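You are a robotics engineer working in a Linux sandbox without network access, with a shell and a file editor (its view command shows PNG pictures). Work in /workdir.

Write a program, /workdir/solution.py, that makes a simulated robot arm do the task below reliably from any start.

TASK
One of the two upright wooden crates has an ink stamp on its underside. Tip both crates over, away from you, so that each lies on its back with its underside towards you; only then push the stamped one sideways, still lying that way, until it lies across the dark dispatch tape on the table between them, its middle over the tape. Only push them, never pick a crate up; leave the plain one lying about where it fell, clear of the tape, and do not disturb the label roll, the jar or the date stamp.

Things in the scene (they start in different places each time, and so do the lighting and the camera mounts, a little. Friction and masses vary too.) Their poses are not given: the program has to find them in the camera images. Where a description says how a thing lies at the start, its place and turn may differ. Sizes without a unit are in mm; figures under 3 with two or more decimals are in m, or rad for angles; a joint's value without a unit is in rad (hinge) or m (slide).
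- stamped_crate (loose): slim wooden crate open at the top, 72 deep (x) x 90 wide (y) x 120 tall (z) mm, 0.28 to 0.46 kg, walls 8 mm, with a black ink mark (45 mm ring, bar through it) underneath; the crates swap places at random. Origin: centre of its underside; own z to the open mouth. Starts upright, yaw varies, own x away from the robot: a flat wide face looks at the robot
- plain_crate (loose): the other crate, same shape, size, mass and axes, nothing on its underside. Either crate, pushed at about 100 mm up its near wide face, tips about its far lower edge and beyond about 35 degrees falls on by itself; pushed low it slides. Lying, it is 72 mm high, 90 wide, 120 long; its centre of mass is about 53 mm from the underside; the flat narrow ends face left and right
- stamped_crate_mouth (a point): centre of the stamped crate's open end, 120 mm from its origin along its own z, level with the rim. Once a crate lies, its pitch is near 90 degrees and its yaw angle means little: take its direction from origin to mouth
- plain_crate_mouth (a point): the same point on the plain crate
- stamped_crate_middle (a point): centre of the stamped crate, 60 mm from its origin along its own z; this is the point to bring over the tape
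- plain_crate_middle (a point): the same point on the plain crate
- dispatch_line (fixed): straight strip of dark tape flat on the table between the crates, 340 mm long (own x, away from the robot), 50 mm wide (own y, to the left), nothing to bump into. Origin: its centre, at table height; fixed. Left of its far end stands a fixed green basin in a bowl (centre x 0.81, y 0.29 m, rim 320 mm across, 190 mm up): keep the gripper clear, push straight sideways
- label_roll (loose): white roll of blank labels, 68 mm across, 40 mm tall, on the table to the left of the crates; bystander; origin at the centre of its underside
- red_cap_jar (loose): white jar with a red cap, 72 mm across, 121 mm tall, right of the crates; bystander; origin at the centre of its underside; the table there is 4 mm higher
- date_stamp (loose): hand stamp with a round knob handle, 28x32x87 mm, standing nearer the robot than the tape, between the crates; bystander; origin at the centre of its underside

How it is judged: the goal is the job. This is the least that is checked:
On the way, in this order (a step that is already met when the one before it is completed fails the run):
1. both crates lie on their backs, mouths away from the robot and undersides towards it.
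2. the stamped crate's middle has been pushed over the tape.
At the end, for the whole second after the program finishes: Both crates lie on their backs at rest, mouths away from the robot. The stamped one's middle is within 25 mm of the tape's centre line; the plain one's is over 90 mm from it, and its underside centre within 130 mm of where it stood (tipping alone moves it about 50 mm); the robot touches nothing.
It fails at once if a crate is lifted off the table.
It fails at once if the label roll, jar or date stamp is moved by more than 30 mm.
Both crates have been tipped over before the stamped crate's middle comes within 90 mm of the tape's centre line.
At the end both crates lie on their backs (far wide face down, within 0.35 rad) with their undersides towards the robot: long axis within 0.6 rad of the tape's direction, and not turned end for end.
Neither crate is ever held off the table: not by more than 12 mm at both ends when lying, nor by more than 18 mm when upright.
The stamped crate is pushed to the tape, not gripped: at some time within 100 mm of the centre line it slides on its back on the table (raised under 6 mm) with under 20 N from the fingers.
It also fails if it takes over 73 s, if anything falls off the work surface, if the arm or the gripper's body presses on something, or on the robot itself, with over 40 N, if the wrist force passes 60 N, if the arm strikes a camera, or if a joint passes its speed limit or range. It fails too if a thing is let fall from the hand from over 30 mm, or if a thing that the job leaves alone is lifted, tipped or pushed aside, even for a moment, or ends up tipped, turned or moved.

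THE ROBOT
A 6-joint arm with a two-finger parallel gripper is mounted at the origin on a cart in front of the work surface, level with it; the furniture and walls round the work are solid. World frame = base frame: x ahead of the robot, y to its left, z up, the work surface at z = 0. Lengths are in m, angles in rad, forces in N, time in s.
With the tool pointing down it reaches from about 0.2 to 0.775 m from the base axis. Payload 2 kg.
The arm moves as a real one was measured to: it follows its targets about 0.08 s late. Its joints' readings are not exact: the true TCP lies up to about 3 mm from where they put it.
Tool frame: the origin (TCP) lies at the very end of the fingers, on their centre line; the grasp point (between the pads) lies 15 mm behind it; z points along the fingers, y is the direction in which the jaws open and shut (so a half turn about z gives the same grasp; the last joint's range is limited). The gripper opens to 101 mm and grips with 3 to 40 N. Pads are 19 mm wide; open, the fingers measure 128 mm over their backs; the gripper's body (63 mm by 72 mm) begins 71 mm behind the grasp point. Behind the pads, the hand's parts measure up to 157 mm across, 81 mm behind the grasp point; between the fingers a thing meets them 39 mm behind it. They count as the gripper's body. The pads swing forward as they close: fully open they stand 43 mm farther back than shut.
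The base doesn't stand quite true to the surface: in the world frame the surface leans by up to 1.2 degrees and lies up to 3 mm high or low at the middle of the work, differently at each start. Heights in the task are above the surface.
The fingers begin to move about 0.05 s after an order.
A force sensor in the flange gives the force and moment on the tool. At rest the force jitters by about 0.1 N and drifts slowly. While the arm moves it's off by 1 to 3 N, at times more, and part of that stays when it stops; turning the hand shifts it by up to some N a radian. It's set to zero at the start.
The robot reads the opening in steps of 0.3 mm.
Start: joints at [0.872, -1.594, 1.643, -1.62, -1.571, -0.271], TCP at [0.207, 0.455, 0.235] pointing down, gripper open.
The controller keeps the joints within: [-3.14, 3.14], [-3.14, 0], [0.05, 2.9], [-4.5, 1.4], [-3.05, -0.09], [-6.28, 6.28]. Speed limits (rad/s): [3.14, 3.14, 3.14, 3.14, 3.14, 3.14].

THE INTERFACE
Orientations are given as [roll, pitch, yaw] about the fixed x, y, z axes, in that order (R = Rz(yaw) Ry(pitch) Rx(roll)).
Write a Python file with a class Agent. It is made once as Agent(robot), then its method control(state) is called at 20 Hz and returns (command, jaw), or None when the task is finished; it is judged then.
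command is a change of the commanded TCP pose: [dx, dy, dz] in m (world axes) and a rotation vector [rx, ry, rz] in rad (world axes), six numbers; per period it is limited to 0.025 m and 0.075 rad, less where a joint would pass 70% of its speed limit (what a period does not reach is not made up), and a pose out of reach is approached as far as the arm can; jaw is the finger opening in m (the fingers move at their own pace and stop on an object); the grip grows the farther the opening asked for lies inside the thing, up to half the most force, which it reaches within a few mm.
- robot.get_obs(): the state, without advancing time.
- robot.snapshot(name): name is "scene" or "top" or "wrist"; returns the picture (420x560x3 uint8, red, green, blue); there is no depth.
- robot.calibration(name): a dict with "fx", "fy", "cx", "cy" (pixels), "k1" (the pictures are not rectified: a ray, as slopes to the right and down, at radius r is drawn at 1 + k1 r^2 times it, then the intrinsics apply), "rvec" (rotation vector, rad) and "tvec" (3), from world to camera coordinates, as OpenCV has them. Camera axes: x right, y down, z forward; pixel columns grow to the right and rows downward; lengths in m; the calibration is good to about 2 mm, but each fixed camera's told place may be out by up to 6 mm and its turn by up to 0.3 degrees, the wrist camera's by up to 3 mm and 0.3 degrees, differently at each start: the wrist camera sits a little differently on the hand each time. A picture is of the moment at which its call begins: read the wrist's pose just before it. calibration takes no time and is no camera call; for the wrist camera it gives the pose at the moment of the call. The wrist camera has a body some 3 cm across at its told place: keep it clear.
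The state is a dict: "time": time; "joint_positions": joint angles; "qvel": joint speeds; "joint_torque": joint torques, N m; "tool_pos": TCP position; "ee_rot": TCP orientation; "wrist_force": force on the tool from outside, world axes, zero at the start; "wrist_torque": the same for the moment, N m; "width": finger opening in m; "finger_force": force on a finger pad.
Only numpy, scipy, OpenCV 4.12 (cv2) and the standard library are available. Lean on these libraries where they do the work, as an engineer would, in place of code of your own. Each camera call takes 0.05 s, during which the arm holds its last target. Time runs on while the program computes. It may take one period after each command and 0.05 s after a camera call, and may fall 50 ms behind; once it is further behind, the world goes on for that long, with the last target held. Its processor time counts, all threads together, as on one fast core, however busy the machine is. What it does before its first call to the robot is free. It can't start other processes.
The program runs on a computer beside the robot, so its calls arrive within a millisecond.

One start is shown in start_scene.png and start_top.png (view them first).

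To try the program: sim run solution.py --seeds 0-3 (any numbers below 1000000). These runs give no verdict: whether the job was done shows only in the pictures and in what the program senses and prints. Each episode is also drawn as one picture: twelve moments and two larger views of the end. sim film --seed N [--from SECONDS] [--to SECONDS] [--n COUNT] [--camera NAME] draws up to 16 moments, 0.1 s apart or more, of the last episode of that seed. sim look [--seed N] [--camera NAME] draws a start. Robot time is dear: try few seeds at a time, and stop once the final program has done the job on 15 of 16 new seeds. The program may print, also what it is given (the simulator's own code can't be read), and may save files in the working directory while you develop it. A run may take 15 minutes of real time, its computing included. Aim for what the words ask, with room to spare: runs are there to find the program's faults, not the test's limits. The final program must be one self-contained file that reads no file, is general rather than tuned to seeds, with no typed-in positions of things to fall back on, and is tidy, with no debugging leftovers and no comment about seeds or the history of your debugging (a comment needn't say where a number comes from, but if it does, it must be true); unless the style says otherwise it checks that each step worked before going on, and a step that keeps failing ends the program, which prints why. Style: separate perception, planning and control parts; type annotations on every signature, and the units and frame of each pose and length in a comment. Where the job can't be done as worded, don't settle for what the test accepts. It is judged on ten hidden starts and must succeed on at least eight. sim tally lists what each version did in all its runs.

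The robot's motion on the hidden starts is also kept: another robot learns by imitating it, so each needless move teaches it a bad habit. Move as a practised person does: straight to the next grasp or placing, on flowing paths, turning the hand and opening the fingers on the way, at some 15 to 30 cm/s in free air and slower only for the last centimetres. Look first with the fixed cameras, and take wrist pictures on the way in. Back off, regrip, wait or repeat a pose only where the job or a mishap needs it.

View /workdir/start_scene.png

View /workdir/start_top.png

```bash
cd /workdir; ls -la; sim --help; sim run --help; sim look --help; sim film --help; python -V; nproc
```

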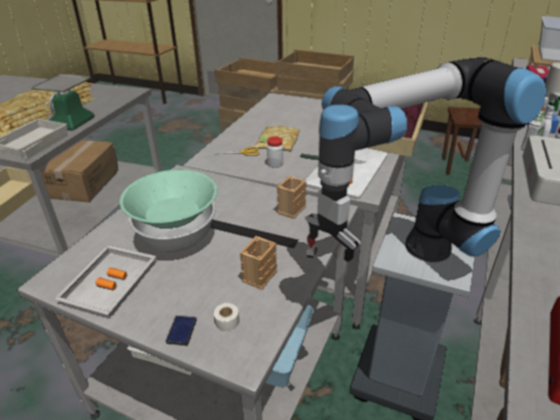

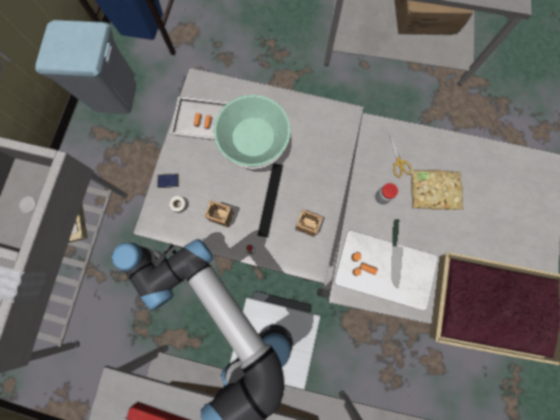

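```text
total 564
drwxr-xr-x  3 agent agent   4096 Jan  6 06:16 .
drwxr-xr-x 23 root  root    4096 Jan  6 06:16 ..
drwxr-xr-x  2 agent agent   4096 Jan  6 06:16 pics
-rw-r--r--  1 agent agent 298167 Jan  1  1970 start_scene.png
-rw-r--r--  1 agent agent 265766 Jan  1  1970 start_top.png
usage: sim [-h] {run,look,film,tally} ...

positional arguments:
  {run,look,film,tally}

options:
  -h, --help            show this help message and exit
usage: sim run [-h] [--seeds SEEDS] [--film] program

positional arguments:
  program

options:
  -h, --help     show this help message and exit
  --seeds SEEDS
  --film
usage: sim look [-h] [--seed SEED] [--camera CAMERA]

options:
  -h, --help       show this help message and exit
  --seed SEED
  --camera CAMERA
usage: sim film [-h] [--seed SEED] [--from START] [--to STOP] [--n N]
                [--camera CAMERA]

options:
  -h, --help       show this help message and exit
  --seed SEED
  --from START
  --to STOP
  --n N
  --camera CAMERA
Python 3.13.15
4
```

```bash
cd /workdir; mkdir -p data; cat > cap.py <<'E'
import numpy as np, cv2, pickle, glob
class Agent:
    def __init__(s, robot):
        s.r=robot
    def control(s, st):
        n=len(glob.glob('/workdir/data/s*.pkl'))
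        d={'st':st}
        for c in ('scene','top','wrist'):
            d[c]=(s.r.snapshot(c), s.r.calibration(c))
        pickle.dump(d,open(f'/workdir/data/s{n}.pkl','wb'))
        print(st); print({c:d[c][1] for c in ('scene','top','wrist')})
        return None
E
sim run cap.py --seeds 0; sim run cap.py --seeds 1 | tail -3; ls data pics
```

```text
seed 0: ran (1.45 s)
  peaks (forces smoothed over 0.04 s; joint_speed as a share of its limit): {'wrist_N': 0.03, 'joint_speed': 0.0}
  printed:
    {'time': 0.0, 'joint_positions': array([ 0.871704, -1.5939  ,  1.6434  , -1.6203  , -1.5708  , -0.271308]), 'qvel': array([ 2.66021896e-04, -3.04611646e-04, -2.55402721e-03,  1.79060632e-04,
           -1.37867386e-03, -2.23645668e-05]), 'joint_torque': array([-1.63438589e-03, -2.18789994e+01, -2.24764686e+01, -2.42658293e+00,
           -1.91323063e-02,  1.71850976e-02]), 'tool_pos': array([0.20742075, 0.45493953, 0.23499387]), 'ee_rot': array([ 3.14158813e+00, -2.55445470e-06,  1.14301200e+00]), 'wrist_force': array([0., 0., 0.]), 'wrist_torque': array([-8.06386705e-05, -1.13461186e-03,  6.86338511e-04]), 'finger_force': 0.0, 'width': 0.10082}
    {'scene': {'fx': 444.4578974706607, 'fy': 444.4578974706607, 'cx': 277.12471033891507, 'cy': 206.5415078067324, 'k1': -0.06069797502715041, 'rvec': array([ 0.51827616, -2.55698432,  1.33271779]), 'tvec': array([0.48986404, 0.12863189, 1.46064781])}, 'top': {'fx': 367.4479803066902, 'fy': 367.4479803066902, 'cx': 278.3811063221988, 'cy': 208.50205944379644, 'k1': -0.05605792133938567, 'rvec': array([ 2.33668247, -1.83638822,  0.17353625]), 'tvec': array([-0.00254452,  0.55000447,  1.49997721])}, 'wrist': {'fx': 333.12144672069854, 'fy': 333.12144672069854, 'cx': 277.37748075103065, 'cy': 205.32666361546973, 'k1': -0.028952748417866762, 'rvec': array([-2.65198829,  0.57620997,  0.12733061]), 'tvec': array([0.02307885, 0.36864712, 0.62024711])}}
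1 run
            2.03140285e-02,  4.00297712e-02]), 'tool_pos': array([0.20742075, 0.45493953, 0.23499387]), 'ee_rot': array([ 3.14158813e+00, -2.55450898e-06,  1.14300000e+00]), 'wrist_force': array([0., 0., 0.]), 'wrist_torque': array([0.0131508 , 0.00876669, 0.00495536]), 'finger_force': 0.0, 'width': 0.10082}
    {'scene': {'fx': 444.4578974706607, 'fy': 444.4578974706607, 'cx': 277.12471033891507, 'cy': 206.5415078067324, 'k1': -0.06069797502715041, 'rvec': array([ 0.5941211 , -2.55034945,  1.34326109]), 'tvec': array([0.5407385 , 0.14350902, 1.46288788])}, 'top': {'fx': 367.4479803066902, 'fy': 367.4479803066902, 'cx': 278.3811063221988, 'cy': 208.50205944379644, 'k1': -0.05605792133938567, 'rvec': array([ 2.09550679, -2.14515594,  0.11833619]), 'tvec': array([0.12376775, 0.49992186, 1.51447516])}, 'wrist': {'fx': 333.12144672069854, 'fy': 333.12144672069854, 'cx': 277.37748075103065, 'cy': 205.32666361546973, 'k1': -0.028952748417866762, 'rvec': array([-2.65198838,  0.57621007,  0.12733056]), 'tvec': array([0.02308319, 0.36864805, 0.62024546])}}
1 run
data:
s0.pkl
s1.pkl

pics:
```

```bash
cd /workdir; sim run cap.py --seeds 2-7 >/dev/null; ls data pics; cat > v.py <<'E'
import pickle,cv2,numpy as np
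from scipy.spatial.transform import Rotation as R
def proj(c,P):
    K=np.array([[c['fx'],0,c['cx']],[0,c['fy'],c['cy']],[0,0,1]])
    return cv2.projectPoints(np.asarray(P,float).reshape(-1,3),c['rvec'],c['tvec'],K,np.array([c['k1'],0,0,0]))[0].reshape(-1,2)
def ortho(img,c,z=0):
    xs=np.arange(0.95,0.2,-0.0015); ys=np.arange(0.55,-0.55,-0.0015)
    X,Y=np.meshgrid(xs,ys,indexing='ij')
    uv=proj(c,np.stack([X,Y,X*0+z],-1)).reshape(*X.shape,2).astype(np.float32)
    return cv2.remap(img,uv[...,0],uv[...,1],cv2.INTER_CUBIC)
if __name__=='__main__':
  o=[];s=[]
  for i in range(8):
    d=pickle.load(open(f'data/s{i}.pkl','rb'))
    for n in ('top','scene','wrist'):
        c=d[n][1];Rm=R.from_rotvec(c['rvec']).as_matrix()
        if i<3: print(n,(-Rm.T@c['tvec']).round(3))
    o.append(ortho(*d['top'])); s.append(d['scene'][0][100:340,120:400])
  cv2.imwrite('pics/o.png',np.vstack([np.hstack(o[i:i+2]) for i in range(0,8,2)])[...,::-1])
  cv2.imwrite('pics/s.png',cv2.resize(np.vstack([np.hstack(s[i:i+4]) for i in range(0,8,4)]),None,fx=1.7,fy=1.7,interpolation=cv2.INTER_CUBIC)[...,::-1])
  cv2.imwrite('pics/w.png',d['wrist'][0][...,::-1])
  st=d['st'];Rt=R.from_euler('xyz',st['ee_rot']).as_matrix();c=d['wrist'][1];Rm=R.from_rotvec(c['rvec']).as_matrix()
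  print(Rt.T@(-Rm.T@c['tvec']-st['tool_pos']));print(Rt.T@Rm.T)
E
python v.py
```

View /workdir/pics/o.png

View /workdir/pics/s.png

View /workdir/pics/w.png

```text
data:
s0.pkl
s1.pkl
s2.pkl
s3.pkl

pics:
top [0.236 0.039 1.58 ]
scene [-0.025  1.221  0.948]
wrist [0.226 0.551 0.407]
top [0.262 0.047 1.577]
scene [0.006 1.251 0.943]
wrist [0.226 0.551 0.407]
top [0.216 0.016 1.599]
scene [-0.033  1.218  0.954]
wrist [0.226 0.551 0.407]
Traceback (most recent call last):
  File "/workdir/v.py", line 14, in <module>
    d=pickle.load(open(f'data/s{i}.pkl','rb'))
                  ~~~~^^^^^^^^^^^^^^^^^^^^^^^
FileNotFoundError: [Errno 2] No such file or directory: 'data/s4.pkl'
```

```text
The path /workdir/pics/o.png does not exist. Please provide a valid path.
```

```text
The path /workdir/pics/s.png does not exist. Please provide a valid path.
```

```text
The path /workdir/pics/w.png does not exist. Please provide a valid path.
```

```bash
cd /workdir; sed -i 's/range(8)/range(4)/; s/range(0,8,2)/range(0,4,2)/; s/range(0,8,4)/range(0,4,4)/' v.py; python v.py; sim tally
```

View /workdir/pics/o.png

View /workdir/pics/s.png

View /workdir/pics/w.png

```text
top [0.236 0.039 1.58 ]
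scene [-0.025  1.221  0.948]
wrist [0.226 0.551 0.407]
top [0.262 0.047 1.577]
scene [0.006 1.251 0.943]
wrist [0.226 0.551 0.407]
top [0.216 0.016 1.599]
scene [-0.033  1.218  0.954]
wrist [0.226 0.551 0.407]
[ 0.0956306  -0.02299627 -0.17224236]
[[-1.21515518e-04 -9.06945738e-01 -4.21247449e-01]
 [ 9.99999992e-01 -9.43970288e-05 -8.52290829e-05]
 [ 3.75336458e-05 -4.21247456e-01  9.06945742e-01]]
version 1, cap.py: 8 runs, on seeds 0-7; peak wrist force 0 N, highest fall 0 mm, largest shift of a thing to be left alone 0 mm
The program as it stands hasn't run.
```

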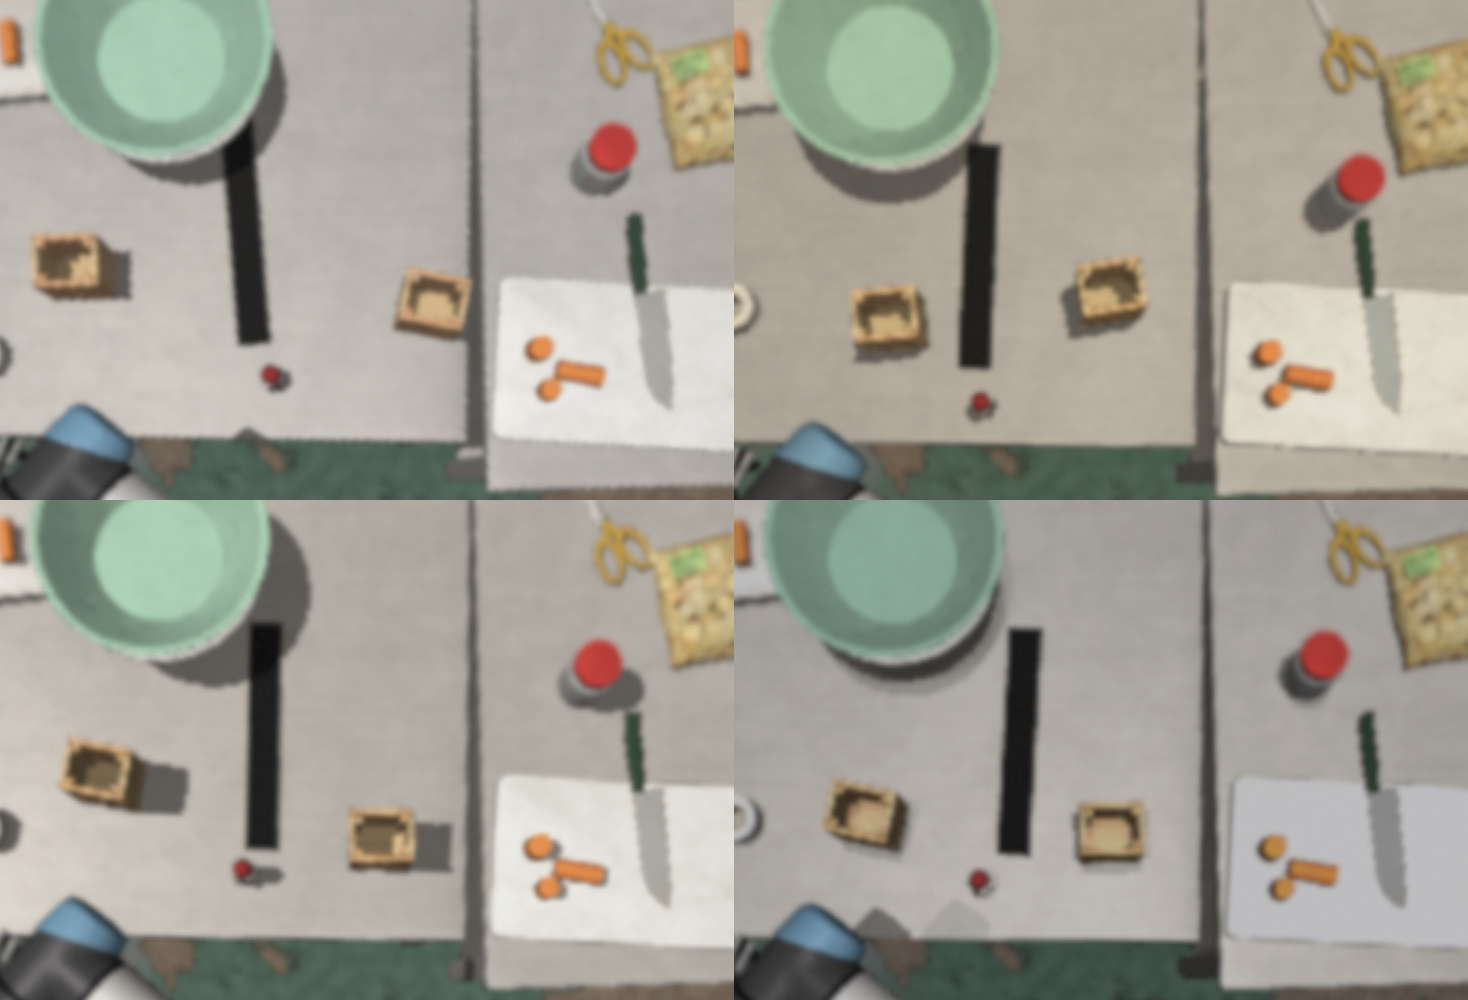

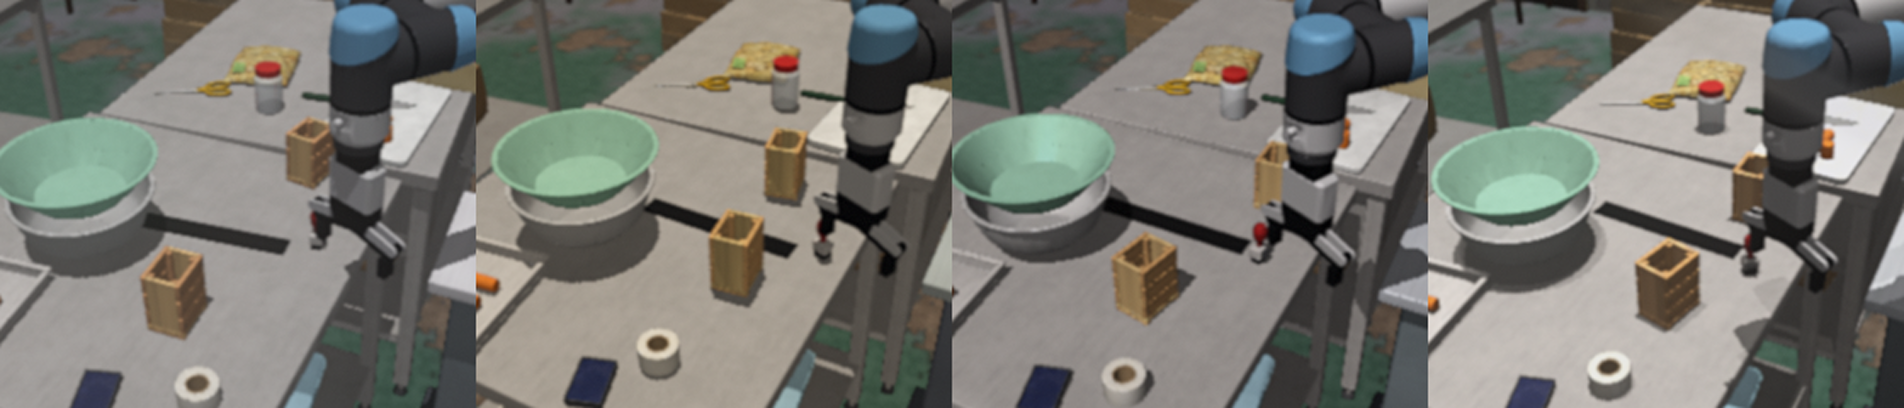

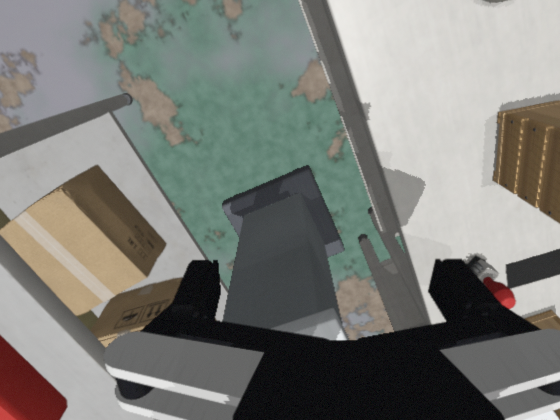

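```bash
cd /workdir; cat > v2.py <<'E'
from v import *
out=[]
for i in range(4):
    d=pickle.load(open(f'data/s{i}.pkl','rb'))
    im=d['top'][0];h=cv2.cvtColor(im,cv2.COLOR_RGB2HSV)
    m=cv2.inRange(h,(8,85,25),(24,255,255))
    out.append(np.vstack([im[100:300,150:400],cv2.cvtColor(m,cv2.COLOR_GRAY2RGB)[100:300,150:400]]))
cv2.imwrite('pics/m.png',cv2.resize(np.hstack(out),None,fx=2,fy=2,interpolation=cv2.INTER_NEAREST)[...,::-1])
d=pickle.load(open(f'data/s1.pkl','rb'));im,c=d['scene']
S=5;big=cv2.resize(im,None,fx=S,fy=S,interpolation=cv2.INTER_CUBIC)
a=np.linspace(0,6.283,60)
for r,z,col in[(.16,.19,(255,0,0)),(.14,.1,(0,0,255)),(.10,.0,(255,255,0))]:
    for u in proj(c,np.c_[.81+r*np.cos(a),.29+r*np.sin(a),a*0+z]): cv2.circle(big,tuple(((u+.5)*S).astype(int)),2,col,-1)
cv2.imwrite('pics/b.png',big[150*S:290*S,110*S:300*S,::-1])
E
python v2.py
```

View /workdir/pics/m.png

View /workdir/pics/b.png

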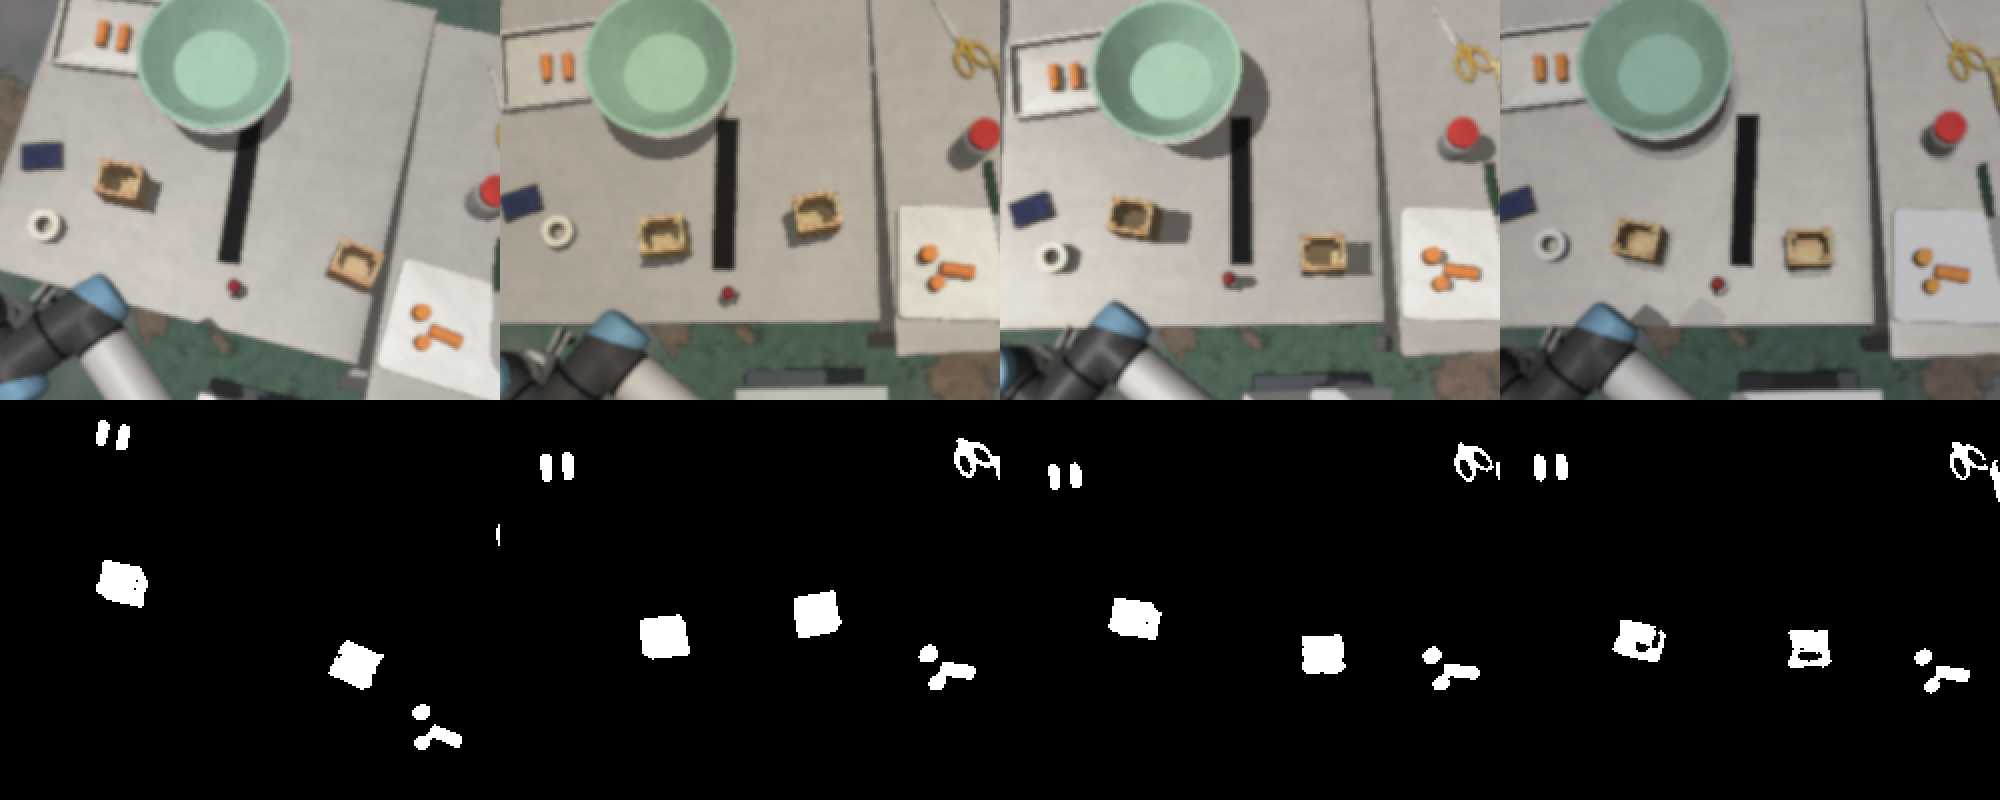

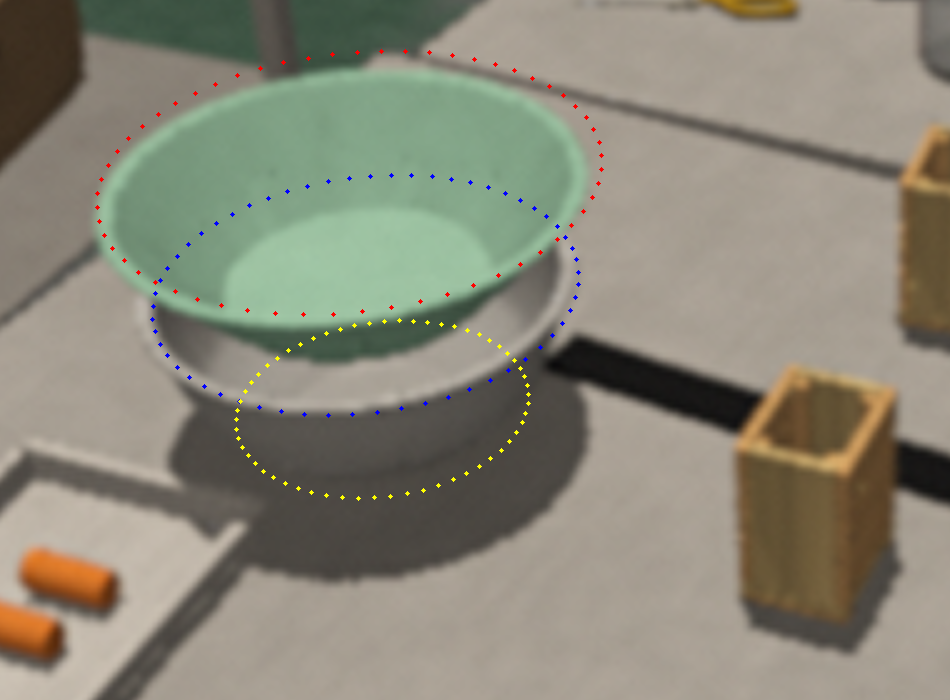

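```bash
cd /workdir; cat > solution.py <<'E'
"""Tip two crates onto their backs, then push the stamped one over the dispatch tape.

Unless a comment says otherwise, lengths are in m, angles in rad, times in s, and
positions are in the world frame (x ahead of the robot, y to its left, z up).
A heading is an angle about the world z axis, zero along x.
"""
from __future__ import annotations

from dataclasses import dataclass, replace
from itertools import product
from typing import Any, Generator, Optional

import cv2
import numpy as np
from scipy.interpolate import PchipInterpolator
from scipy.optimize import least_squares
from scipy.spatial.transform import Rotation

Array = np.ndarray
Command = tuple[Array, float]  # TCP step (m and rad, world axes), jaw opening (m)
Steps = Generator[Command, None, Any]


class StepFailed(Exception):
    """A step of the job did not work; the message says why."""


# ------------------------------------------------------------------ the things

CRATE_DEPTH, CRATE_WIDTH, CRATE_HEIGHT = 0.072, 0.090, 0.120  # m, along its own x, y, z
CRATE_MASS_CENTRE = 0.053  # m from the underside
TAPE_WIDTH, TAPE_LENGTH = 0.050, 0.340  # m
STAMP_RADIUS = 0.0225  # m, of the ink ring
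UP = np.array([0.0, 0.0, 1.0])


def ahead(heading: float) -> Array:
    """Level unit vector along a heading."""
    return np.array([np.cos(heading), np.sin(heading), 0.0])


def left_of(heading: float) -> Array:
    """Level unit vector to the left of a heading."""
    return ahead(heading + np.pi / 2)


@dataclass(frozen=True)
class Crate:
    foot: Array  # m, world: centre of the face it rests on
    heading: float  # rad: away from the robot, square to the face that looks at the robot
    lying: bool

    @property
    def size(self) -> Array:
        """Extent (m) along its heading, across it and upwards."""
        if self.lying:
            return np.array([CRATE_HEIGHT, CRATE_WIDTH, CRATE_DEPTH])
        return np.array([CRATE_DEPTH, CRATE_WIDTH, CRATE_HEIGHT])

    def at(self, local: Any) -> Array:
        """World points (m) from (ahead, left, up) offsets (m) from the foot."""
        return self.foot + np.asarray(local) @ np.array([ahead(self.heading), left_of(self.heading), UP])

    def corners(self) -> Array:
        """The eight corners (m, world)."""
        return self.at(np.array(list(product((-0.5, 0.5), (-0.5, 0.5), (0.0, 1.0)))) * self.size)

    def tipped(self) -> Crate:
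        """Where an upright crate comes to lie when it turns about its far lower edge."""
        return Crate(self.at([(CRATE_DEPTH + CRATE_HEIGHT) / 2, 0.0, 0.0]), self.heading, True)


@dataclass(frozen=True)
class Tape:
    point: Array  # m, world: a point of the centre line
    heading: float  # rad

    def offset(self, point: Array) -> float:
        """How far (m) a world point lies to the left of the centre line."""
        return float((point - self.point) @ left_of(self.heading))


# ------------------------------------------------------------------ perception

WOOD_HSV = (6, 70, 20), (26, 255, 255)  # OpenCV HSV bounds, after white balance
MIN_MATCH = 0.75  # least overlap of a fitted crate's outline with the wood seen
TOP_OF_GRIPPER = 0.75  # share of the wrist picture's height that the gripper's body leaves free


class View:
    """One white-balanced picture with its camera's calibration."""

    def __init__(self, robot: Any, camera: str) -> None:
        calibration = robot.calibration(camera)
        image = robot.snapshot(camera)
        self.rvec = np.asarray(calibration["rvec"], float)  # rad, world to camera
        self.tvec = np.asarray(calibration["tvec"], float)  # m, world to camera
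        self.matrix = np.array([[calibration["fx"], 0.0, calibration["cx"]],
                                [0.0, calibration["fy"], calibration["cy"]], [0.0, 0.0, 1.0]])  # px
        self.distortion = np.array([calibration["k1"], 0.0, 0.0, 0.0])

        sample = np.ascontiguousarray(image[::6, ::6])
        hsv = cv2.cvtColor(sample, cv2.COLOR_RGB2HSV)
        grey_things = sample[(hsv[..., 1] < 70) & (hsv[..., 2] > 80)]
        tint = np.median(grey_things, axis=0) if len(grey_things) else np.ones(3)
        image = cv2.transform(image, np.diag(tint.mean() / tint))
        self.grey = cv2.cvtColor(image, cv2.COLOR_RGB2GRAY)
        wood = cv2.inRange(cv2.cvtColor(image, cv2.COLOR_RGB2HSV), *WOOD_HSV)
        self.wood = cv2.morphologyEx(wood, cv2.MORPH_OPEN, np.ones((2, 2), np.uint8))

    def project(self, points: Array) -> Array:
        """Pixels (column, row) of world points (m)."""
        pixels, _ = cv2.projectPoints(points.reshape(-1, 3), self.rvec, self.tvec, self.matrix, self.distortion)
        return pixels.reshape(*points.shape[:-1], 2).astype(np.float32)

    def locate(self, pixel: Array, height: float) -> Array:
        """The world point (m) at z = height (m) that a pixel (column, row) shows."""
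        slopes = cv2.undistortPoints(np.array([[pixel]], float), self.matrix, self.distortion).ravel()
        to_world = Rotation.from_rotvec(self.rvec).inv()
        origin, ray = -to_world.apply(self.tvec), to_world.apply([*slopes, 1.0])
        return origin + ray * (height - origin[2]) / ray[2]

    def brightness(self, points: Array) -> Array:
        """Grey levels at a two-dimensional grid of world points (m); NaN outside the picture."""
        return cv2.remap(self.grey.astype(np.float32), self.project(points), None, cv2.INTER_LINEAR,
                         borderValue=np.nan)

    def outline(self, crate: Crate) -> Array:
        """The polygon (px) that a crate covers."""
        return cv2.convexHull(self.project(crate.corners()))

    def filled(self, polygons: list[Array]) -> Array:
        """Boolean picture of the inside of polygons (px)."""
        mask = np.zeros_like(self.grey)
        cv2.fillPoly(mask, [np.rint(polygon).astype(np.int32) for polygon in polygons], 1)
        return mask > 0


def wood_blobs(view: View) -> list[Array]:
    """Outer contours (px) of the wood-coloured patches."""
    contours, _ = cv2.findContours(view.wood, cv2.RETR_EXTERNAL, cv2.CHAIN_APPROX_NONE)
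    return [contour for contour in contours if len(contour) >= 30]


def fit_crate(view: View, blob: Array, guess: Crate, height_spread: float) -> tuple[Crate, float]:
    """Fit a crate's outline to a contour (px); returns it and how well it matches (0 to 1).

    height_spread (m) is how far the table is expected to lie from the guess's foot.
    """
    rim = blob[::max(1, len(blob) // 90), 0].astype(float)
    rows, columns = view.grey.shape
    rim = rim[np.all((rim > 1) & (rim < (columns - 2, rows - 2)), axis=1)]

    def moved(change: Array) -> Crate:
        return replace(guess, foot=guess.foot + change[:3] * 1e-3, heading=guess.heading + change[3] * 1e-2)

    def misfit(change: Array) -> Array:
        outline = view.outline(moved(change))
        inside = np.array([cv2.pointPolygonTest(outline, point, True) for point in rim.tolist()])
        return np.append(inside - 0.5, change[2] * 1e-3 / height_spread)

    change = np.zeros(4)  # mm along x, y, z and hundredths of a rad
    for loss, scale in (("soft_l1", 3.0), ("cauchy", 1.0)):
        change = least_squares(misfit, change, lambda at: approx_fprime(at, misfit, 0.05), loss=loss,
                               f_scale=scale, max_nfev=15, ftol=1e-3).x
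    crate = moved(change)
    model, seen = view.filled([view.outline(crate)]), view.filled([cv2.convexHull(blob)])
    return crate, float(np.sum(model & seen) / np.sum(model | seen))


def find_upright_crates(view: View) -> list[Crate]:
    """The two crates in the top camera's picture, left one first."""
    found = []
    for blob in wood_blobs(view):
        centre = view.locate(blob[:, 0].mean(axis=0), CRATE_HEIGHT / 2)
        if centre[0] < 0.2 or np.hypot(*centre[:2]) > 0.8:  # not within reach, ahead of the robot
            continue
        guess = Crate(centre * [1.0, 1.0, 0.0], 0.0, False)
        if 0.6 < cv2.contourArea(cv2.convexHull(blob)) / cv2.contourArea(view.outline(guess)) < 1.5:
            crate, match = fit_crate(view, blob, guess, 1e-4)
            if match > MIN_MATCH:
                found.append((match * np.mean(view.wood[view.filled([view.outline(crate)])]), crate))
    if len(found) < 2:
        raise StepFailed(f"the top camera shows {len(found)} crates instead of two")
    best = [crate for _, crate in sorted(found, key=lambda item: -item[0])[:2]]
    return sorted(best, key=lambda crate: -crate.foot[1])


def measure_crate(view: View, guess: Crate) -> tuple[Crate, float]:
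    """Find a crate near a guess in a wrist picture; returns it and how well it matches (0 to 1)."""
    expected = view.filled([view.outline(guess)])
    blobs = wood_blobs(view)
    overlaps = [np.sum(expected & view.filled([blob])) for blob in blobs]
    if not any(overlaps):
        return guess, 0.0
    return fit_crate(view, blobs[int(np.argmax(overlaps))], guess, 0.003)


def find_tape(view: View, guess: Tape, reach: float) -> Optional[Tape]:
    """Find the tape within reach (m) to either side of a guess, as a dark band of the right width."""
    cell = 0.002  # m
    along = np.arange(-TAPE_LENGTH * 0.7, TAPE_LENGTH * 0.7, 2 * cell)
    across = np.arange(-reach, reach, cell)
    grid = guess.point + along[:, None, None] * ahead(guess.heading) + across[:, None] * left_of(guess.heading)
    levels = view.brightness(grid)
    if np.isnan(levels).all():
        return None
    dark = ~(levels > 0.3 * np.nanpercentile(levels, 80))
    centres = []
    for row, row_levels, row_dark in zip(grid, levels, dark):
        edges = np.flatnonzero(np.diff(row_dark))
        for first, last in zip(edges, edges[1:]):
            if (row_dark[last] and abs((last - first) * cell - TAPE_WIDTH) < 0.009
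                    and np.isfinite(row_levels[first:last + 1]).all()):
                centres.append((row[first + 1, :2] + row[last, :2]) / 2)
    if len(centres) < 8:
        return None
    dx, dy, x, y = cv2.fitLine(np.array(centres, np.float32) * 1e3, cv2.DIST_WELSCH, 0, 0.01, 0.01).ravel()
    return Tape(np.array([x * 1e-3, y * 1e-3, guess.point[2]]), float(np.arctan(dy / dx)))


def ink_share(view: View, crate: Crate) -> float:
    """The share of the middle of a lying crate's underside that is much darker than the wood."""
    span = np.linspace(-1.2, 1.2, 32) * STAMP_RADIUS
    local = [[(-CRATE_HEIGHT / 2, side, CRATE_DEPTH / 2 + up) for side in span] for up in span]
    levels = view.brightness(crate.at(local))
    if np.isnan(levels).any():
        raise StepFailed("a crate's underside is out of the wrist camera's sight")
    return float(np.mean(levels < 0.5 * np.percentile(levels, 80)))


# -------------------------------------------------------------------- planning
# A hand pose is [x, y, z, heading, lead, lean]. Its point (m, world) is midway between
# the leading edges of the two fingertips. The hand pushes along the heading, with the
# wrist camera behind it. Lead and lean (rad) swing the fingers from straight down
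# towards the heading and towards its left.

PERIOD = 0.05  # s
JAW = 0.045  # m: two fingertips this far apart keep a pushed crate square
PUSH_POINT = np.array([-0.0095, 0.0, -0.007])  # m, tool frame: the hand pose's point at that opening
FINGERS_DOWN = Rotation.from_euler("y", np.pi)

FREE_SPEED, LOOK_SPEED, TOUCH_SPEED, TIP_SPEED, SLIDE_SPEED = 0.28, 0.16, 0.06, 0.11, 0.15  # m/s
ACCELERATION = 0.8  # m/s^2, along the path and across it
TURN_LENGTH = 0.2  # m of path that one rad of turning counts for

TIP_LEAD = 0.35  # rad
TIP_HEIGHT = 0.103  # m up the near face
TIP_ANGLE = 0.76  # rad: well past the crate's balance point
SLIDE_LEAD, SLIDE_LEAN = 0.26, 0.26  # rad: only the fingertips touch; the hand leans off the basin
SLIDE_HEIGHT = 0.030  # m above the table
CROSSING_HEIGHT = 0.15  # m above the table: over the date stamp and the crates
BASIN_CENTRE = np.array([0.81, 0.29, 0.0])  # m, world: fixed, as the task gives it
BASIN_CLEARANCE = 0.145  # m from that centre, for a lying crate


@dataclass(frozen=True)
class Waypoint:
    pose: Array  # hand pose
    speed: float  # m/s, the most on the way to it


def waypoint(point: Array, angles: Any, speed: float) -> Waypoint:
    """A waypoint from a world point (m), (heading, lead, lean) in rad and a speed (m/s)."""
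    return Waypoint(np.array([*point, *angles]), speed)


def to_tcp(pose: Array) -> tuple[Array, Rotation]:
    """TCP position (m, world) and orientation of a hand pose."""
    rotation = Rotation.from_euler("yxz", [-pose[4], pose[5], pose[3]]) * FINGERS_DOWN
    return pose[:3] - rotation.apply(PUSH_POINT), rotation


def from_tcp(position: Array, rotation: Rotation) -> Array:
    """Hand pose of a TCP position (m, world) and orientation."""
    back, lean, heading = (rotation * FINGERS_DOWN.inv()).as_euler("yxz")
    return np.array([*(position + rotation.apply(PUSH_POINT)), heading, -back, lean])


def trajectory(pose: Array, step: Array, waypoints: list[Waypoint]) -> tuple[Array, Array]:
    """Hand poses, one per period, on a smooth path through the waypoints that ends at rest.

    It begins at a pose that the last period's step led to. Also returns, for each pose,
    how many waypoints have been reached.
    """
    weights = np.array([1.0, 1.0, 1.0, TURN_LENGTH, TURN_LENGTH, TURN_LENGTH])
    first_speed = np.linalg.norm(step * weights) / PERIOD
    history = [pose - step] if first_speed > 0.01 else []
    knots = np.array(history + [pose] + [w.pose for w in waypoints]) * weights
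    marks = np.append(0.0, np.cumsum(np.maximum(np.linalg.norm(np.diff(knots, axis=0), axis=1), 1e-6)))
    curve = PchipInterpolator(marks, knots)
    start, ends = marks[len(history)], marks[len(history) + 1:]

    samples = np.linspace(start, ends[-1], 400)
    gaps = np.maximum(np.linalg.norm(np.diff(curve(samples), axis=0), axis=1), 1e-9)
    tangents = np.diff(curve(samples), axis=0) / gaps[:, None]
    bend = np.pad(np.linalg.norm(np.diff(tangents, axis=0), axis=1) / gaps[1:], 1)
    speeds = np.array([w.speed for w in waypoints])[np.searchsorted(ends, samples)]
    speeds = np.minimum(speeds, np.maximum(np.sqrt(1.5 * ACCELERATION / (bend + 1e-6)), TOUCH_SPEED))
    speeds[0], speeds[-1] = first_speed, 0.0
    for i, gap in enumerate(gaps):
        speeds[i + 1] = min(speeds[i + 1], np.sqrt(speeds[i] ** 2 + 2 * ACCELERATION * gap))
    for i, gap in reversed(list(enumerate(gaps))):
        speeds[i] = min(speeds[i], np.sqrt(speeds[i + 1] ** 2 + 2 * ACCELERATION * gap))
    times = np.append(0.0, np.cumsum(2 * gaps / (speeds[1:] + speeds[:-1])))
    progress = np.interp(np.arange(PERIOD, times[-1] + PERIOD, PERIOD), times, samples)
    return curve(progress) / weights, np.searchsorted(ends, progress, side="right")


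def tip_lookout(crate: Crate) -> Waypoint:
    """Before an upright crate, where the wrist camera sees all of it."""
    return waypoint(crate.at([-CRATE_DEPTH / 2 - 0.075, 0.0, 0.135]), (crate.heading, TIP_LEAD, 0.0), FREE_SPEED)


def tip_stroke(crate: Crate, height: float) -> list[Waypoint]:
    """Meet the near face at a height (m) and follow that spot's arc about the far lower edge."""
    angles = (crate.heading, TIP_LEAD, 0.0)
    path = [waypoint(crate.at([-CRATE_DEPTH / 2 - 0.015, 0.0, height]), angles, LOOK_SPEED)]
    for tilt in np.linspace(0.0, TIP_ANGLE, 6):
        forward, _, up = Rotation.from_euler("y", tilt).apply([-CRATE_DEPTH, 0.0, height])
        path.append(waypoint(crate.at([CRATE_DEPTH / 2 + forward, 0.0, up]), angles,
                             TIP_SPEED if tilt else TOUCH_SPEED))
    return path


def crossing(pose: Array, goal: Waypoint) -> list[Waypoint]:
    """From a hand pose to a waypoint, in an arch that clears what stands between."""
    middle = (pose + goal.pose) / 2
    middle[2] = max(middle[2], CROSSING_HEIGHT)
    return [Waypoint(middle, FREE_SPEED), goal]


@dataclass(frozen=True)
class Slide:
    """A straight sideways push that brings a lying crate's middle over the tape."""
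    contact: Array  # m, world: where the fingertips meet the crate's side
    angles: tuple[float, float, float]  # rad: heading, lead, lean
    length: float  # m

    def at(self, distance: float, rise: float, speed: float) -> Waypoint:
        """A waypoint a distance (m) past the contact and a rise (m) above it, at a speed (m/s)."""
        return waypoint(self.contact + distance * ahead(self.angles[0]) + rise * UP, self.angles, speed)


def plan_slide(crate: Crate, tape: Tape, side: float) -> Slide:
    """The push from a side (+1 left, -1 right): square to the tape unless the basin is in the way."""
    mass_centre = crate.at([CRATE_MASS_CENTRE - CRATE_HEIGHT / 2, 0.0, SLIDE_HEIGHT])
    for swerve in np.arange(0.0, 0.36, 0.02):  # rad towards the robot
        heading = tape.heading - side * (np.pi / 2 + swerve)
        squared = replace(crate, heading=heading + side * np.pi / 2)
        travel = -tape.offset(crate.foot) / (ahead(heading) @ left_of(tape.heading))
        mouth = squared.at([[CRATE_HEIGHT / 2, y, 0.0] for y in np.linspace(-0.5, 0.5, 5) * CRATE_WIDTH])
        swept = mouth + np.linspace(0.0, travel, 12)[:, None, None] * ahead(heading)
        room = np.linalg.norm((swept - BASIN_CENTRE)[..., :2], axis=-1).min(axis=1)
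        if room.min() >= min(BASIN_CLEARANCE, room[0]):
            break
    contact = mass_centre - CRATE_WIDTH / 2 * ahead(heading)
    return Slide(contact, (heading, SLIDE_LEAD, side * SLIDE_LEAN), float(travel))


# --------------------------------------------------------------------- control

FORCE_LIMIT = 25.0  # N at the wrist: far more than a crate can push back with
ATTEMPTS = 3
INKED = 0.12  # least ink share of a stamped underside
ON_TAPE = 0.014  # m from the centre line that counts as done


class Arm:
    """Streams hand poses to the robot as TCP steps."""

    def __init__(self, state: dict[str, Any]) -> None:
        self.state = state
        self.pose = self.measured_pose()  # hand pose last commanded
        self.step = np.zeros(6)  # its change in the last period

    def measured_pose(self) -> Array:
        """The hand pose that the joints give."""
        return from_tcp(np.asarray(self.state["tool_pos"]), Rotation.from_euler("xyz", self.state["ee_rot"]))

    def command(self, pose: Array) -> Command:
        """The command that moves the target to a hand pose."""
        (old_position, old_rotation), (position, rotation) = to_tcp(self.pose), to_tcp(pose)
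        self.pose, self.step = pose, pose - self.pose
        return np.append(position - old_position, (rotation * old_rotation.inv()).as_rotvec()), JAW

    def follow(self, path: list[Waypoint], then: Optional[list[Waypoint]] = None) -> Steps:
        """Move along a path. Given what comes then, return while still moving on towards that."""
        poses, reached = trajectory(self.pose, self.step, path + (then or []))
        for pose, count in zip(poses, reached):
            yield self.command(pose)
            force = np.linalg.norm(self.state["wrist_force"])
            if force > FORCE_LIMIT:
                yield self.command(self.pose - 3 * self.step)
                raise StepFailed(f"the hand ran into something ({force:.0f} N)")
            if then and count >= len(path):
                return
        self.step = np.zeros(6)

    def hold(self, duration: float) -> Steps:
        """Stay still for a duration (s)."""
        for _ in range(round(duration / PERIOD)):
            yield self.command(self.pose)


class Agent:
    """Runs the job step by step, checking each step with the cameras."""

    def __init__(self, robot: Any) -> None:
        self.robot = robot
        self.arm = Arm(robot.get_obs())
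        self.job = self.run()

    def control(self, state: dict[str, Any]) -> Optional[Command]:
        self.arm.state = state
        try:
            return next(self.job, None)
        except StepFailed as reason:
            print(f"Stopped: {reason}.")
            return None

    def run(self) -> Steps:
        top = View(self.robot, "top")
        crates = find_upright_crates(top)
        between = Tape((crates[0].foot + crates[1].foot) / 2 + 0.1 * ahead(0.0), 0.0)
        tape = find_tape(top, between, (crates[0].foot[1] - crates[1].foot[1]) / 2 - CRATE_WIDTH / 2)
        if tape is None:
            raise StepFailed("the top camera shows no tape between the crates")

        fallen, ink = [], []
        for crate in crates:
            lying, share = yield from self.tip(crate)
            fallen.append(lying)
            ink.append(share)
        if max(ink) < INKED or max(ink) < 2 * min(ink):
            raise StepFailed(f"cannot tell which crate is stamped (ink shares {ink[0]:.2f} and {ink[1]:.2f})")
        yield from self.dispatch(fallen[int(np.argmax(ink))], tape)

    def look_at(self, guess: Crate) -> tuple[Crate, View]:
        """Measure a crate in a new wrist picture."""
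        view = View(self.robot, "wrist")
        crate, match = measure_crate(view, guess)
        if match < MIN_MATCH:
            raise StepFailed(f"a crate is not where it should be (match {match:.2f})")
        return crate, view

    def tip(self, crate: Crate) -> Steps:
        """Tip a crate onto its back; returns it as it lies, and its underside's ink share."""
        for attempt in range(ATTEMPTS):
            height = TIP_HEIGHT + 0.004 * attempt
            yield from self.arm.follow(crossing(self.arm.pose, tip_lookout(crate)), tip_stroke(crate, height))
            crate, _ = self.look_at(crate)
            yield from self.arm.follow(tip_stroke(crate, height))
            yield from self.arm.hold(0.2)  # while it falls
            view = View(self.robot, "wrist")
            lying, match = measure_crate(view, crate.tipped())
            if match > MIN_MATCH:
                return lying, ink_share(view, lying)
            crate, _ = self.look_at(replace(crate, foot=crate.at([CRATE_DEPTH, 0.0, 0.0])))
        raise StepFailed("a crate slides instead of tipping")

    def dispatch(self, crate: Crate, tape: Tape) -> Steps:
        """Push a lying crate sideways until its middle is over the tape."""
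        for _ in range(ATTEMPTS):
            side = float(np.sign(tape.offset(crate.foot)))
            slide = plan_slide(crate, tape, side)
            descent = [slide.at(-0.025, 0.01, FREE_SPEED), slide.at(0.0, 0.0, TOUCH_SPEED)]
            yield from self.arm.follow(crossing(self.arm.pose, slide.at(-0.03, 0.09, FREE_SPEED)), descent)
            crate, view = self.look_at(crate)

            slide = plan_slide(crate, tape, side)
            descent = [slide.at(-0.025, 0.01, FREE_SPEED), slide.at(0.0, 0.0, TOUCH_SPEED)]
            yield from self.arm.follow(descent + [slide.at(slide.length - 0.05, 0.0, SLIDE_SPEED)],
                                       [slide.at(slide.length, 0.0, SLIDE_SPEED)])
            crate, view = self.look_at(replace(crate, heading=slide.angles[0] + side * np.pi / 2,
                                       foot=crate.foot + (slide.length - 0.06) * ahead(slide.angles[0])))
            yield from self.arm.follow([slide.at(slide.length, 0.0, SLIDE_SPEED)])
            yield from self.arm.follow([slide.at(slide.length - 0.02, 0.02, FREE_SPEED),
                                        slide.at(slide.length - 0.035, 0.08, FREE_SPEED)])
            crate, view = self.look_at(replace(crate, foot=crate.foot + 0.06 * ahead(slide.angles[0])))
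            if abs(tape.offset(crate.foot)) < ON_TAPE:
                return
        raise StepFailed("the stamped crate does not come to lie over the tape")
E
sed -i 's/import least_squares/import approx_fprime, least_squares/' solution.py
cat > hooks.py <<'E'

import pickle as _pk, time as _tm
class _Rec:
    def __init__(s, r): s.r=r; s.pics=[]; s.cal={}
    def get_obs(s): return s.r.get_obs()
    def calibration(s,n): s.cal[n]=s.r.calibration(n); return s.cal[n]
    def snapshot(s,n):
        st=s.r.get_obs(); im=s.r.snapshot(n); s.pics.append(dict(name=n,im=im,cal=s.cal[n],st=st,fits=[])); return im
_A=Agent; _mc=measure_crate; _ft=find_tape; _ink=ink_share; _fu=find_upright_crates
def measure_crate(v,g,*a):
    t=_tm.process_time(); c,m=_mc(v,g,*a); p=_R.pics[-1]
    p['fits'].append((g.foot,g.heading,g.lying,c.foot,c.heading,m))
    print(f"t={p['st']['time']:.2f} lying={c.lying} foot={c.foot.round(4)} h={c.heading:.3f} d={((c.foot-g.foot)*1e3).round(1)} dh={c.heading-g.heading:.3f} m={m:.2f} cpu={_tm.process_time()-t:.3f}"); return c,m
def find_tape(*a):
    t=_ft(*a); print('  tape',None if t is None else (t.point.round(4),round(t.heading,3),round(a[1].offset(t.point)*1e3,1))); return t
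def ink_share(*a):
    t=_ink(*a); print('  ink',round(t,2)); return t
def find_upright_crates(v):
    c=_fu(v); print([(k.foot.round(3),round(float(k.heading),2)) for k in c]); return c
class Agent(_A):
    def __init__(s,r):
        global _R
        _R=_Rec(r); s.log=[]; super().__init__(_R)
    def control(s,st):
        o=super().control(st); s.log.append((st,s.arm.pose.copy(),o))
        if o is None:
            for n in ('top','scene'): _R.calibration(n); _R.snapshot(n)
            k='%05d'%(abs(_R.pics[0]['cal']['tvec'][0])*1e7%1e5); print('key',k)
            _pk.dump(dict(pics=_R.pics,log=s.log),open(f'/workdir/data/r{k}.pkl','wb'))
        return o
E
cat > off.py <<'E'
import pickle,time,numpy as np,cv2,sys
import solution as S
class Fake:
    def __init__(s,im,c): s.im,s.c=im,c
    def calibration(s,n): return s.c
    def snapshot(s,n): return s.im
def view(im,c): return S.View(Fake(im,c),'x')
if __name__=='__main__':
  for i in range(4):
    d=pickle.load(open(f'data/s{i}.pkl','rb'));t=time.time()
    v=view(*d['top']);cr=S.find_upright_crates(v)
    b=S.Tape((cr[0].foot+cr[1].foot)/2+.1*S.ahead(0),0)
    tp=S.find_tape(v,b,(cr[0].foot[1]-cr[1].foot[1])/2-.045)
    print(cr,tp,time.time()-t)
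    print(S.plan_slide(cr[0].tipped(),tp,1))
E
python off.py
```

```text
[Crate(foot=array([ 5.34546116e-01,  4.18300584e-01, -2.48499086e-06]), heading=np.float64(-0.050596170154982745), lying=False), Crate(foot=array([ 4.80512862e-01, -9.75308054e-02, -1.78805867e-06]), heading=np.float64(-0.22271842622450114), lying=False)] Tape(point=array([ 7.07855880e-01,  1.93165869e-01, -2.13652477e-06]), heading=-0.028682561591267586) 0.07879090309143066
Slide(contact=array([0.63537799, 0.45718491, 0.02999752]), angles=(np.float64(-1.8394788883861641), 0.26, 0.26), length=0.22440004963720014)
[Crate(foot=array([ 4.58682724e-01,  2.99161448e-01, -1.90227346e-06]), heading=np.float64(0.04082917651849643), lying=False), Crate(foot=array([ 4.96993091e-01, -1.34318105e-02, -2.13798809e-06]), heading=np.float64(0.12390393775671008), lying=False)] None 0.0484311580657959
Traceback (most recent call last):
  File "/workdir/off.py", line 15, in <module>
    print(S.plan_slide(cr[0].tipped(),tp,1))
          ~~~~~~~~~~~~^^^^^^^^^^^^^^^^^^^^^
  File "/workdir/solution.py", line 349, in plan_slide
    heading = tape.heading - side * (np.pi / 2 + swerve)
              ^^^^^^^^^^^^
AttributeError: 'NoneType' object has no attribute 'heading'
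```

```bash
cd /workdir; python - <<'E'
s=open('solution.py').read()
a=s.index('def find_tape'); b=s.index('def ink_share')
s=s[:a]+'''def find_tape(view: View, guess: Tape, reach: float) -> Optional[Tape]:
    """Find the tape within reach (m) to either side of a guess, as a dark band of the right width."""
    half = 12  # cells in half the tape's width
    along = np.arange(-0.7 * TAPE_LENGTH, 0.7 * TAPE_LENGTH, 0.005)
    across = np.arange(-reach, reach, TAPE_WIDTH / 2 / half)
    grid = guess.point + along[:, None, None] * ahead(guess.heading) + across[:, None] * left_of(guess.heading)
    levels = np.nan_to_num(view.brightness(grid))
    bands = sliding_window_view(levels, 3 * half + 1, axis=1)  # the tape and a margin on both sides
    inner = bands[..., half - 2:2 - half].max(axis=-1)
    flanks = np.minimum(bands[..., 0], bands[..., -1])
    is_band = (inner < 0.55 * flanks) & (inner < 0.35 * np.percentile(levels, 80))
    darkness = np.where(is_band, bands[..., half // 2:-half // 2].mean(axis=-1), np.inf)
    rows = np.flatnonzero(is_band.any(axis=1))
    if len(rows) < 8:
        return None
    centres = grid[rows, darkness[rows].argmin(axis=1) + 3 * half // 2]
    slope, intercept = siegelslopes(centres[:, 1], centres[:, 0])
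    x = np.median(centres[:, 0])
    return Tape(np.array([x, intercept + slope * x, guess.point[2]]), float(np.arctan(slope)))


'''+s[b:]
s=s.replace("import numpy as np\n","import numpy as np\nfrom numpy.lib.stride_tricks import sliding_window_view\n").replace("import Rotation\n","import Rotation\nfrom scipy.stats import siegelslopes\n")
open('solution.py','w').write(s)
E
python off.py; cat solution.py hooks.py > dev.py
```

```text
[Crate(foot=array([ 5.34546116e-01,  4.18300584e-01, -2.48499086e-06]), heading=np.float64(-0.050596170154982745), lying=False), Crate(foot=array([ 4.80512862e-01, -9.75308054e-02, -1.78805867e-06]), heading=np.float64(-0.22271842622450114), lying=False)] Tape(point=array([ 5.92029489e-01,  1.81844195e-01, -2.13652477e-06]), heading=0.08314123188844087) 0.06955099105834961
Slide(contact=array([0.63486418, 0.45732312, 0.02999752]), angles=(np.float64(-1.8276550949064558), 0.26, 0.26), length=0.2414337492585217)
[Crate(foot=array([ 4.58682724e-01,  2.99161448e-01, -1.90227346e-06]), heading=np.float64(0.04082917651849643), lying=False), Crate(foot=array([ 4.96993091e-01, -1.34318105e-02, -2.13798809e-06]), heading=np.float64(0.12390393775671008), lying=False)] Tape(point=array([ 5.64837907e-01,  1.83343983e-01, -2.02013078e-06]), heading=-0.040652194410225335) 0.05556464195251465
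Slide(contact=array([0.5494374 , 0.34775706, 0.0299981 ]), angles=(np.float64(-1.611448521205122), 0.26, 0.26), length=0.11922108466366012)
[Crate(foot=array([ 5.20243949e-01,  3.76490657e-01, -1.98451736e-06]), heading=np.float64(-0.30718374976272084), lying=False), Crate(foot=array([ 4.27182182e-01, -2.38485789e-02, -1.78220306e-06]), heading=np.float64(0.010460887075859302), lying=False)] Tape(point=array([ 5.98213065e-01,  1.54632259e-01, -1.88336021e-06]), heading=-0.007375075138189421) 0.05039334297180176
Slide(contact=array([0.60810735, 0.39447715, 0.02999802]), angles=(np.float64(-1.638171401933086), 0.26, 0.26), length=0.19327273625366362)
[Crate(foot=array([ 4.60475728e-01,  3.35734760e-01, -1.76459285e-06]), heading=np.float64(-0.40278110598429345), lying=False), Crate(foot=array([ 4.37803225e-01, -1.59029190e-02, -2.58099416e-06]), heading=np.float64(0.00045863681295191965), lying=False)] Tape(point=array([ 5.88639476e-01,  1.22610339e-01, -2.17279350e-06]), heading=-0.05675715782209314) 0.05476117134094238
Slide(contact=array([0.54490615, 0.34577622, 0.02999824]), angles=(np.float64(-1.6275534846169897), 0.26, 0.26), length=0.17295156050729033)
```

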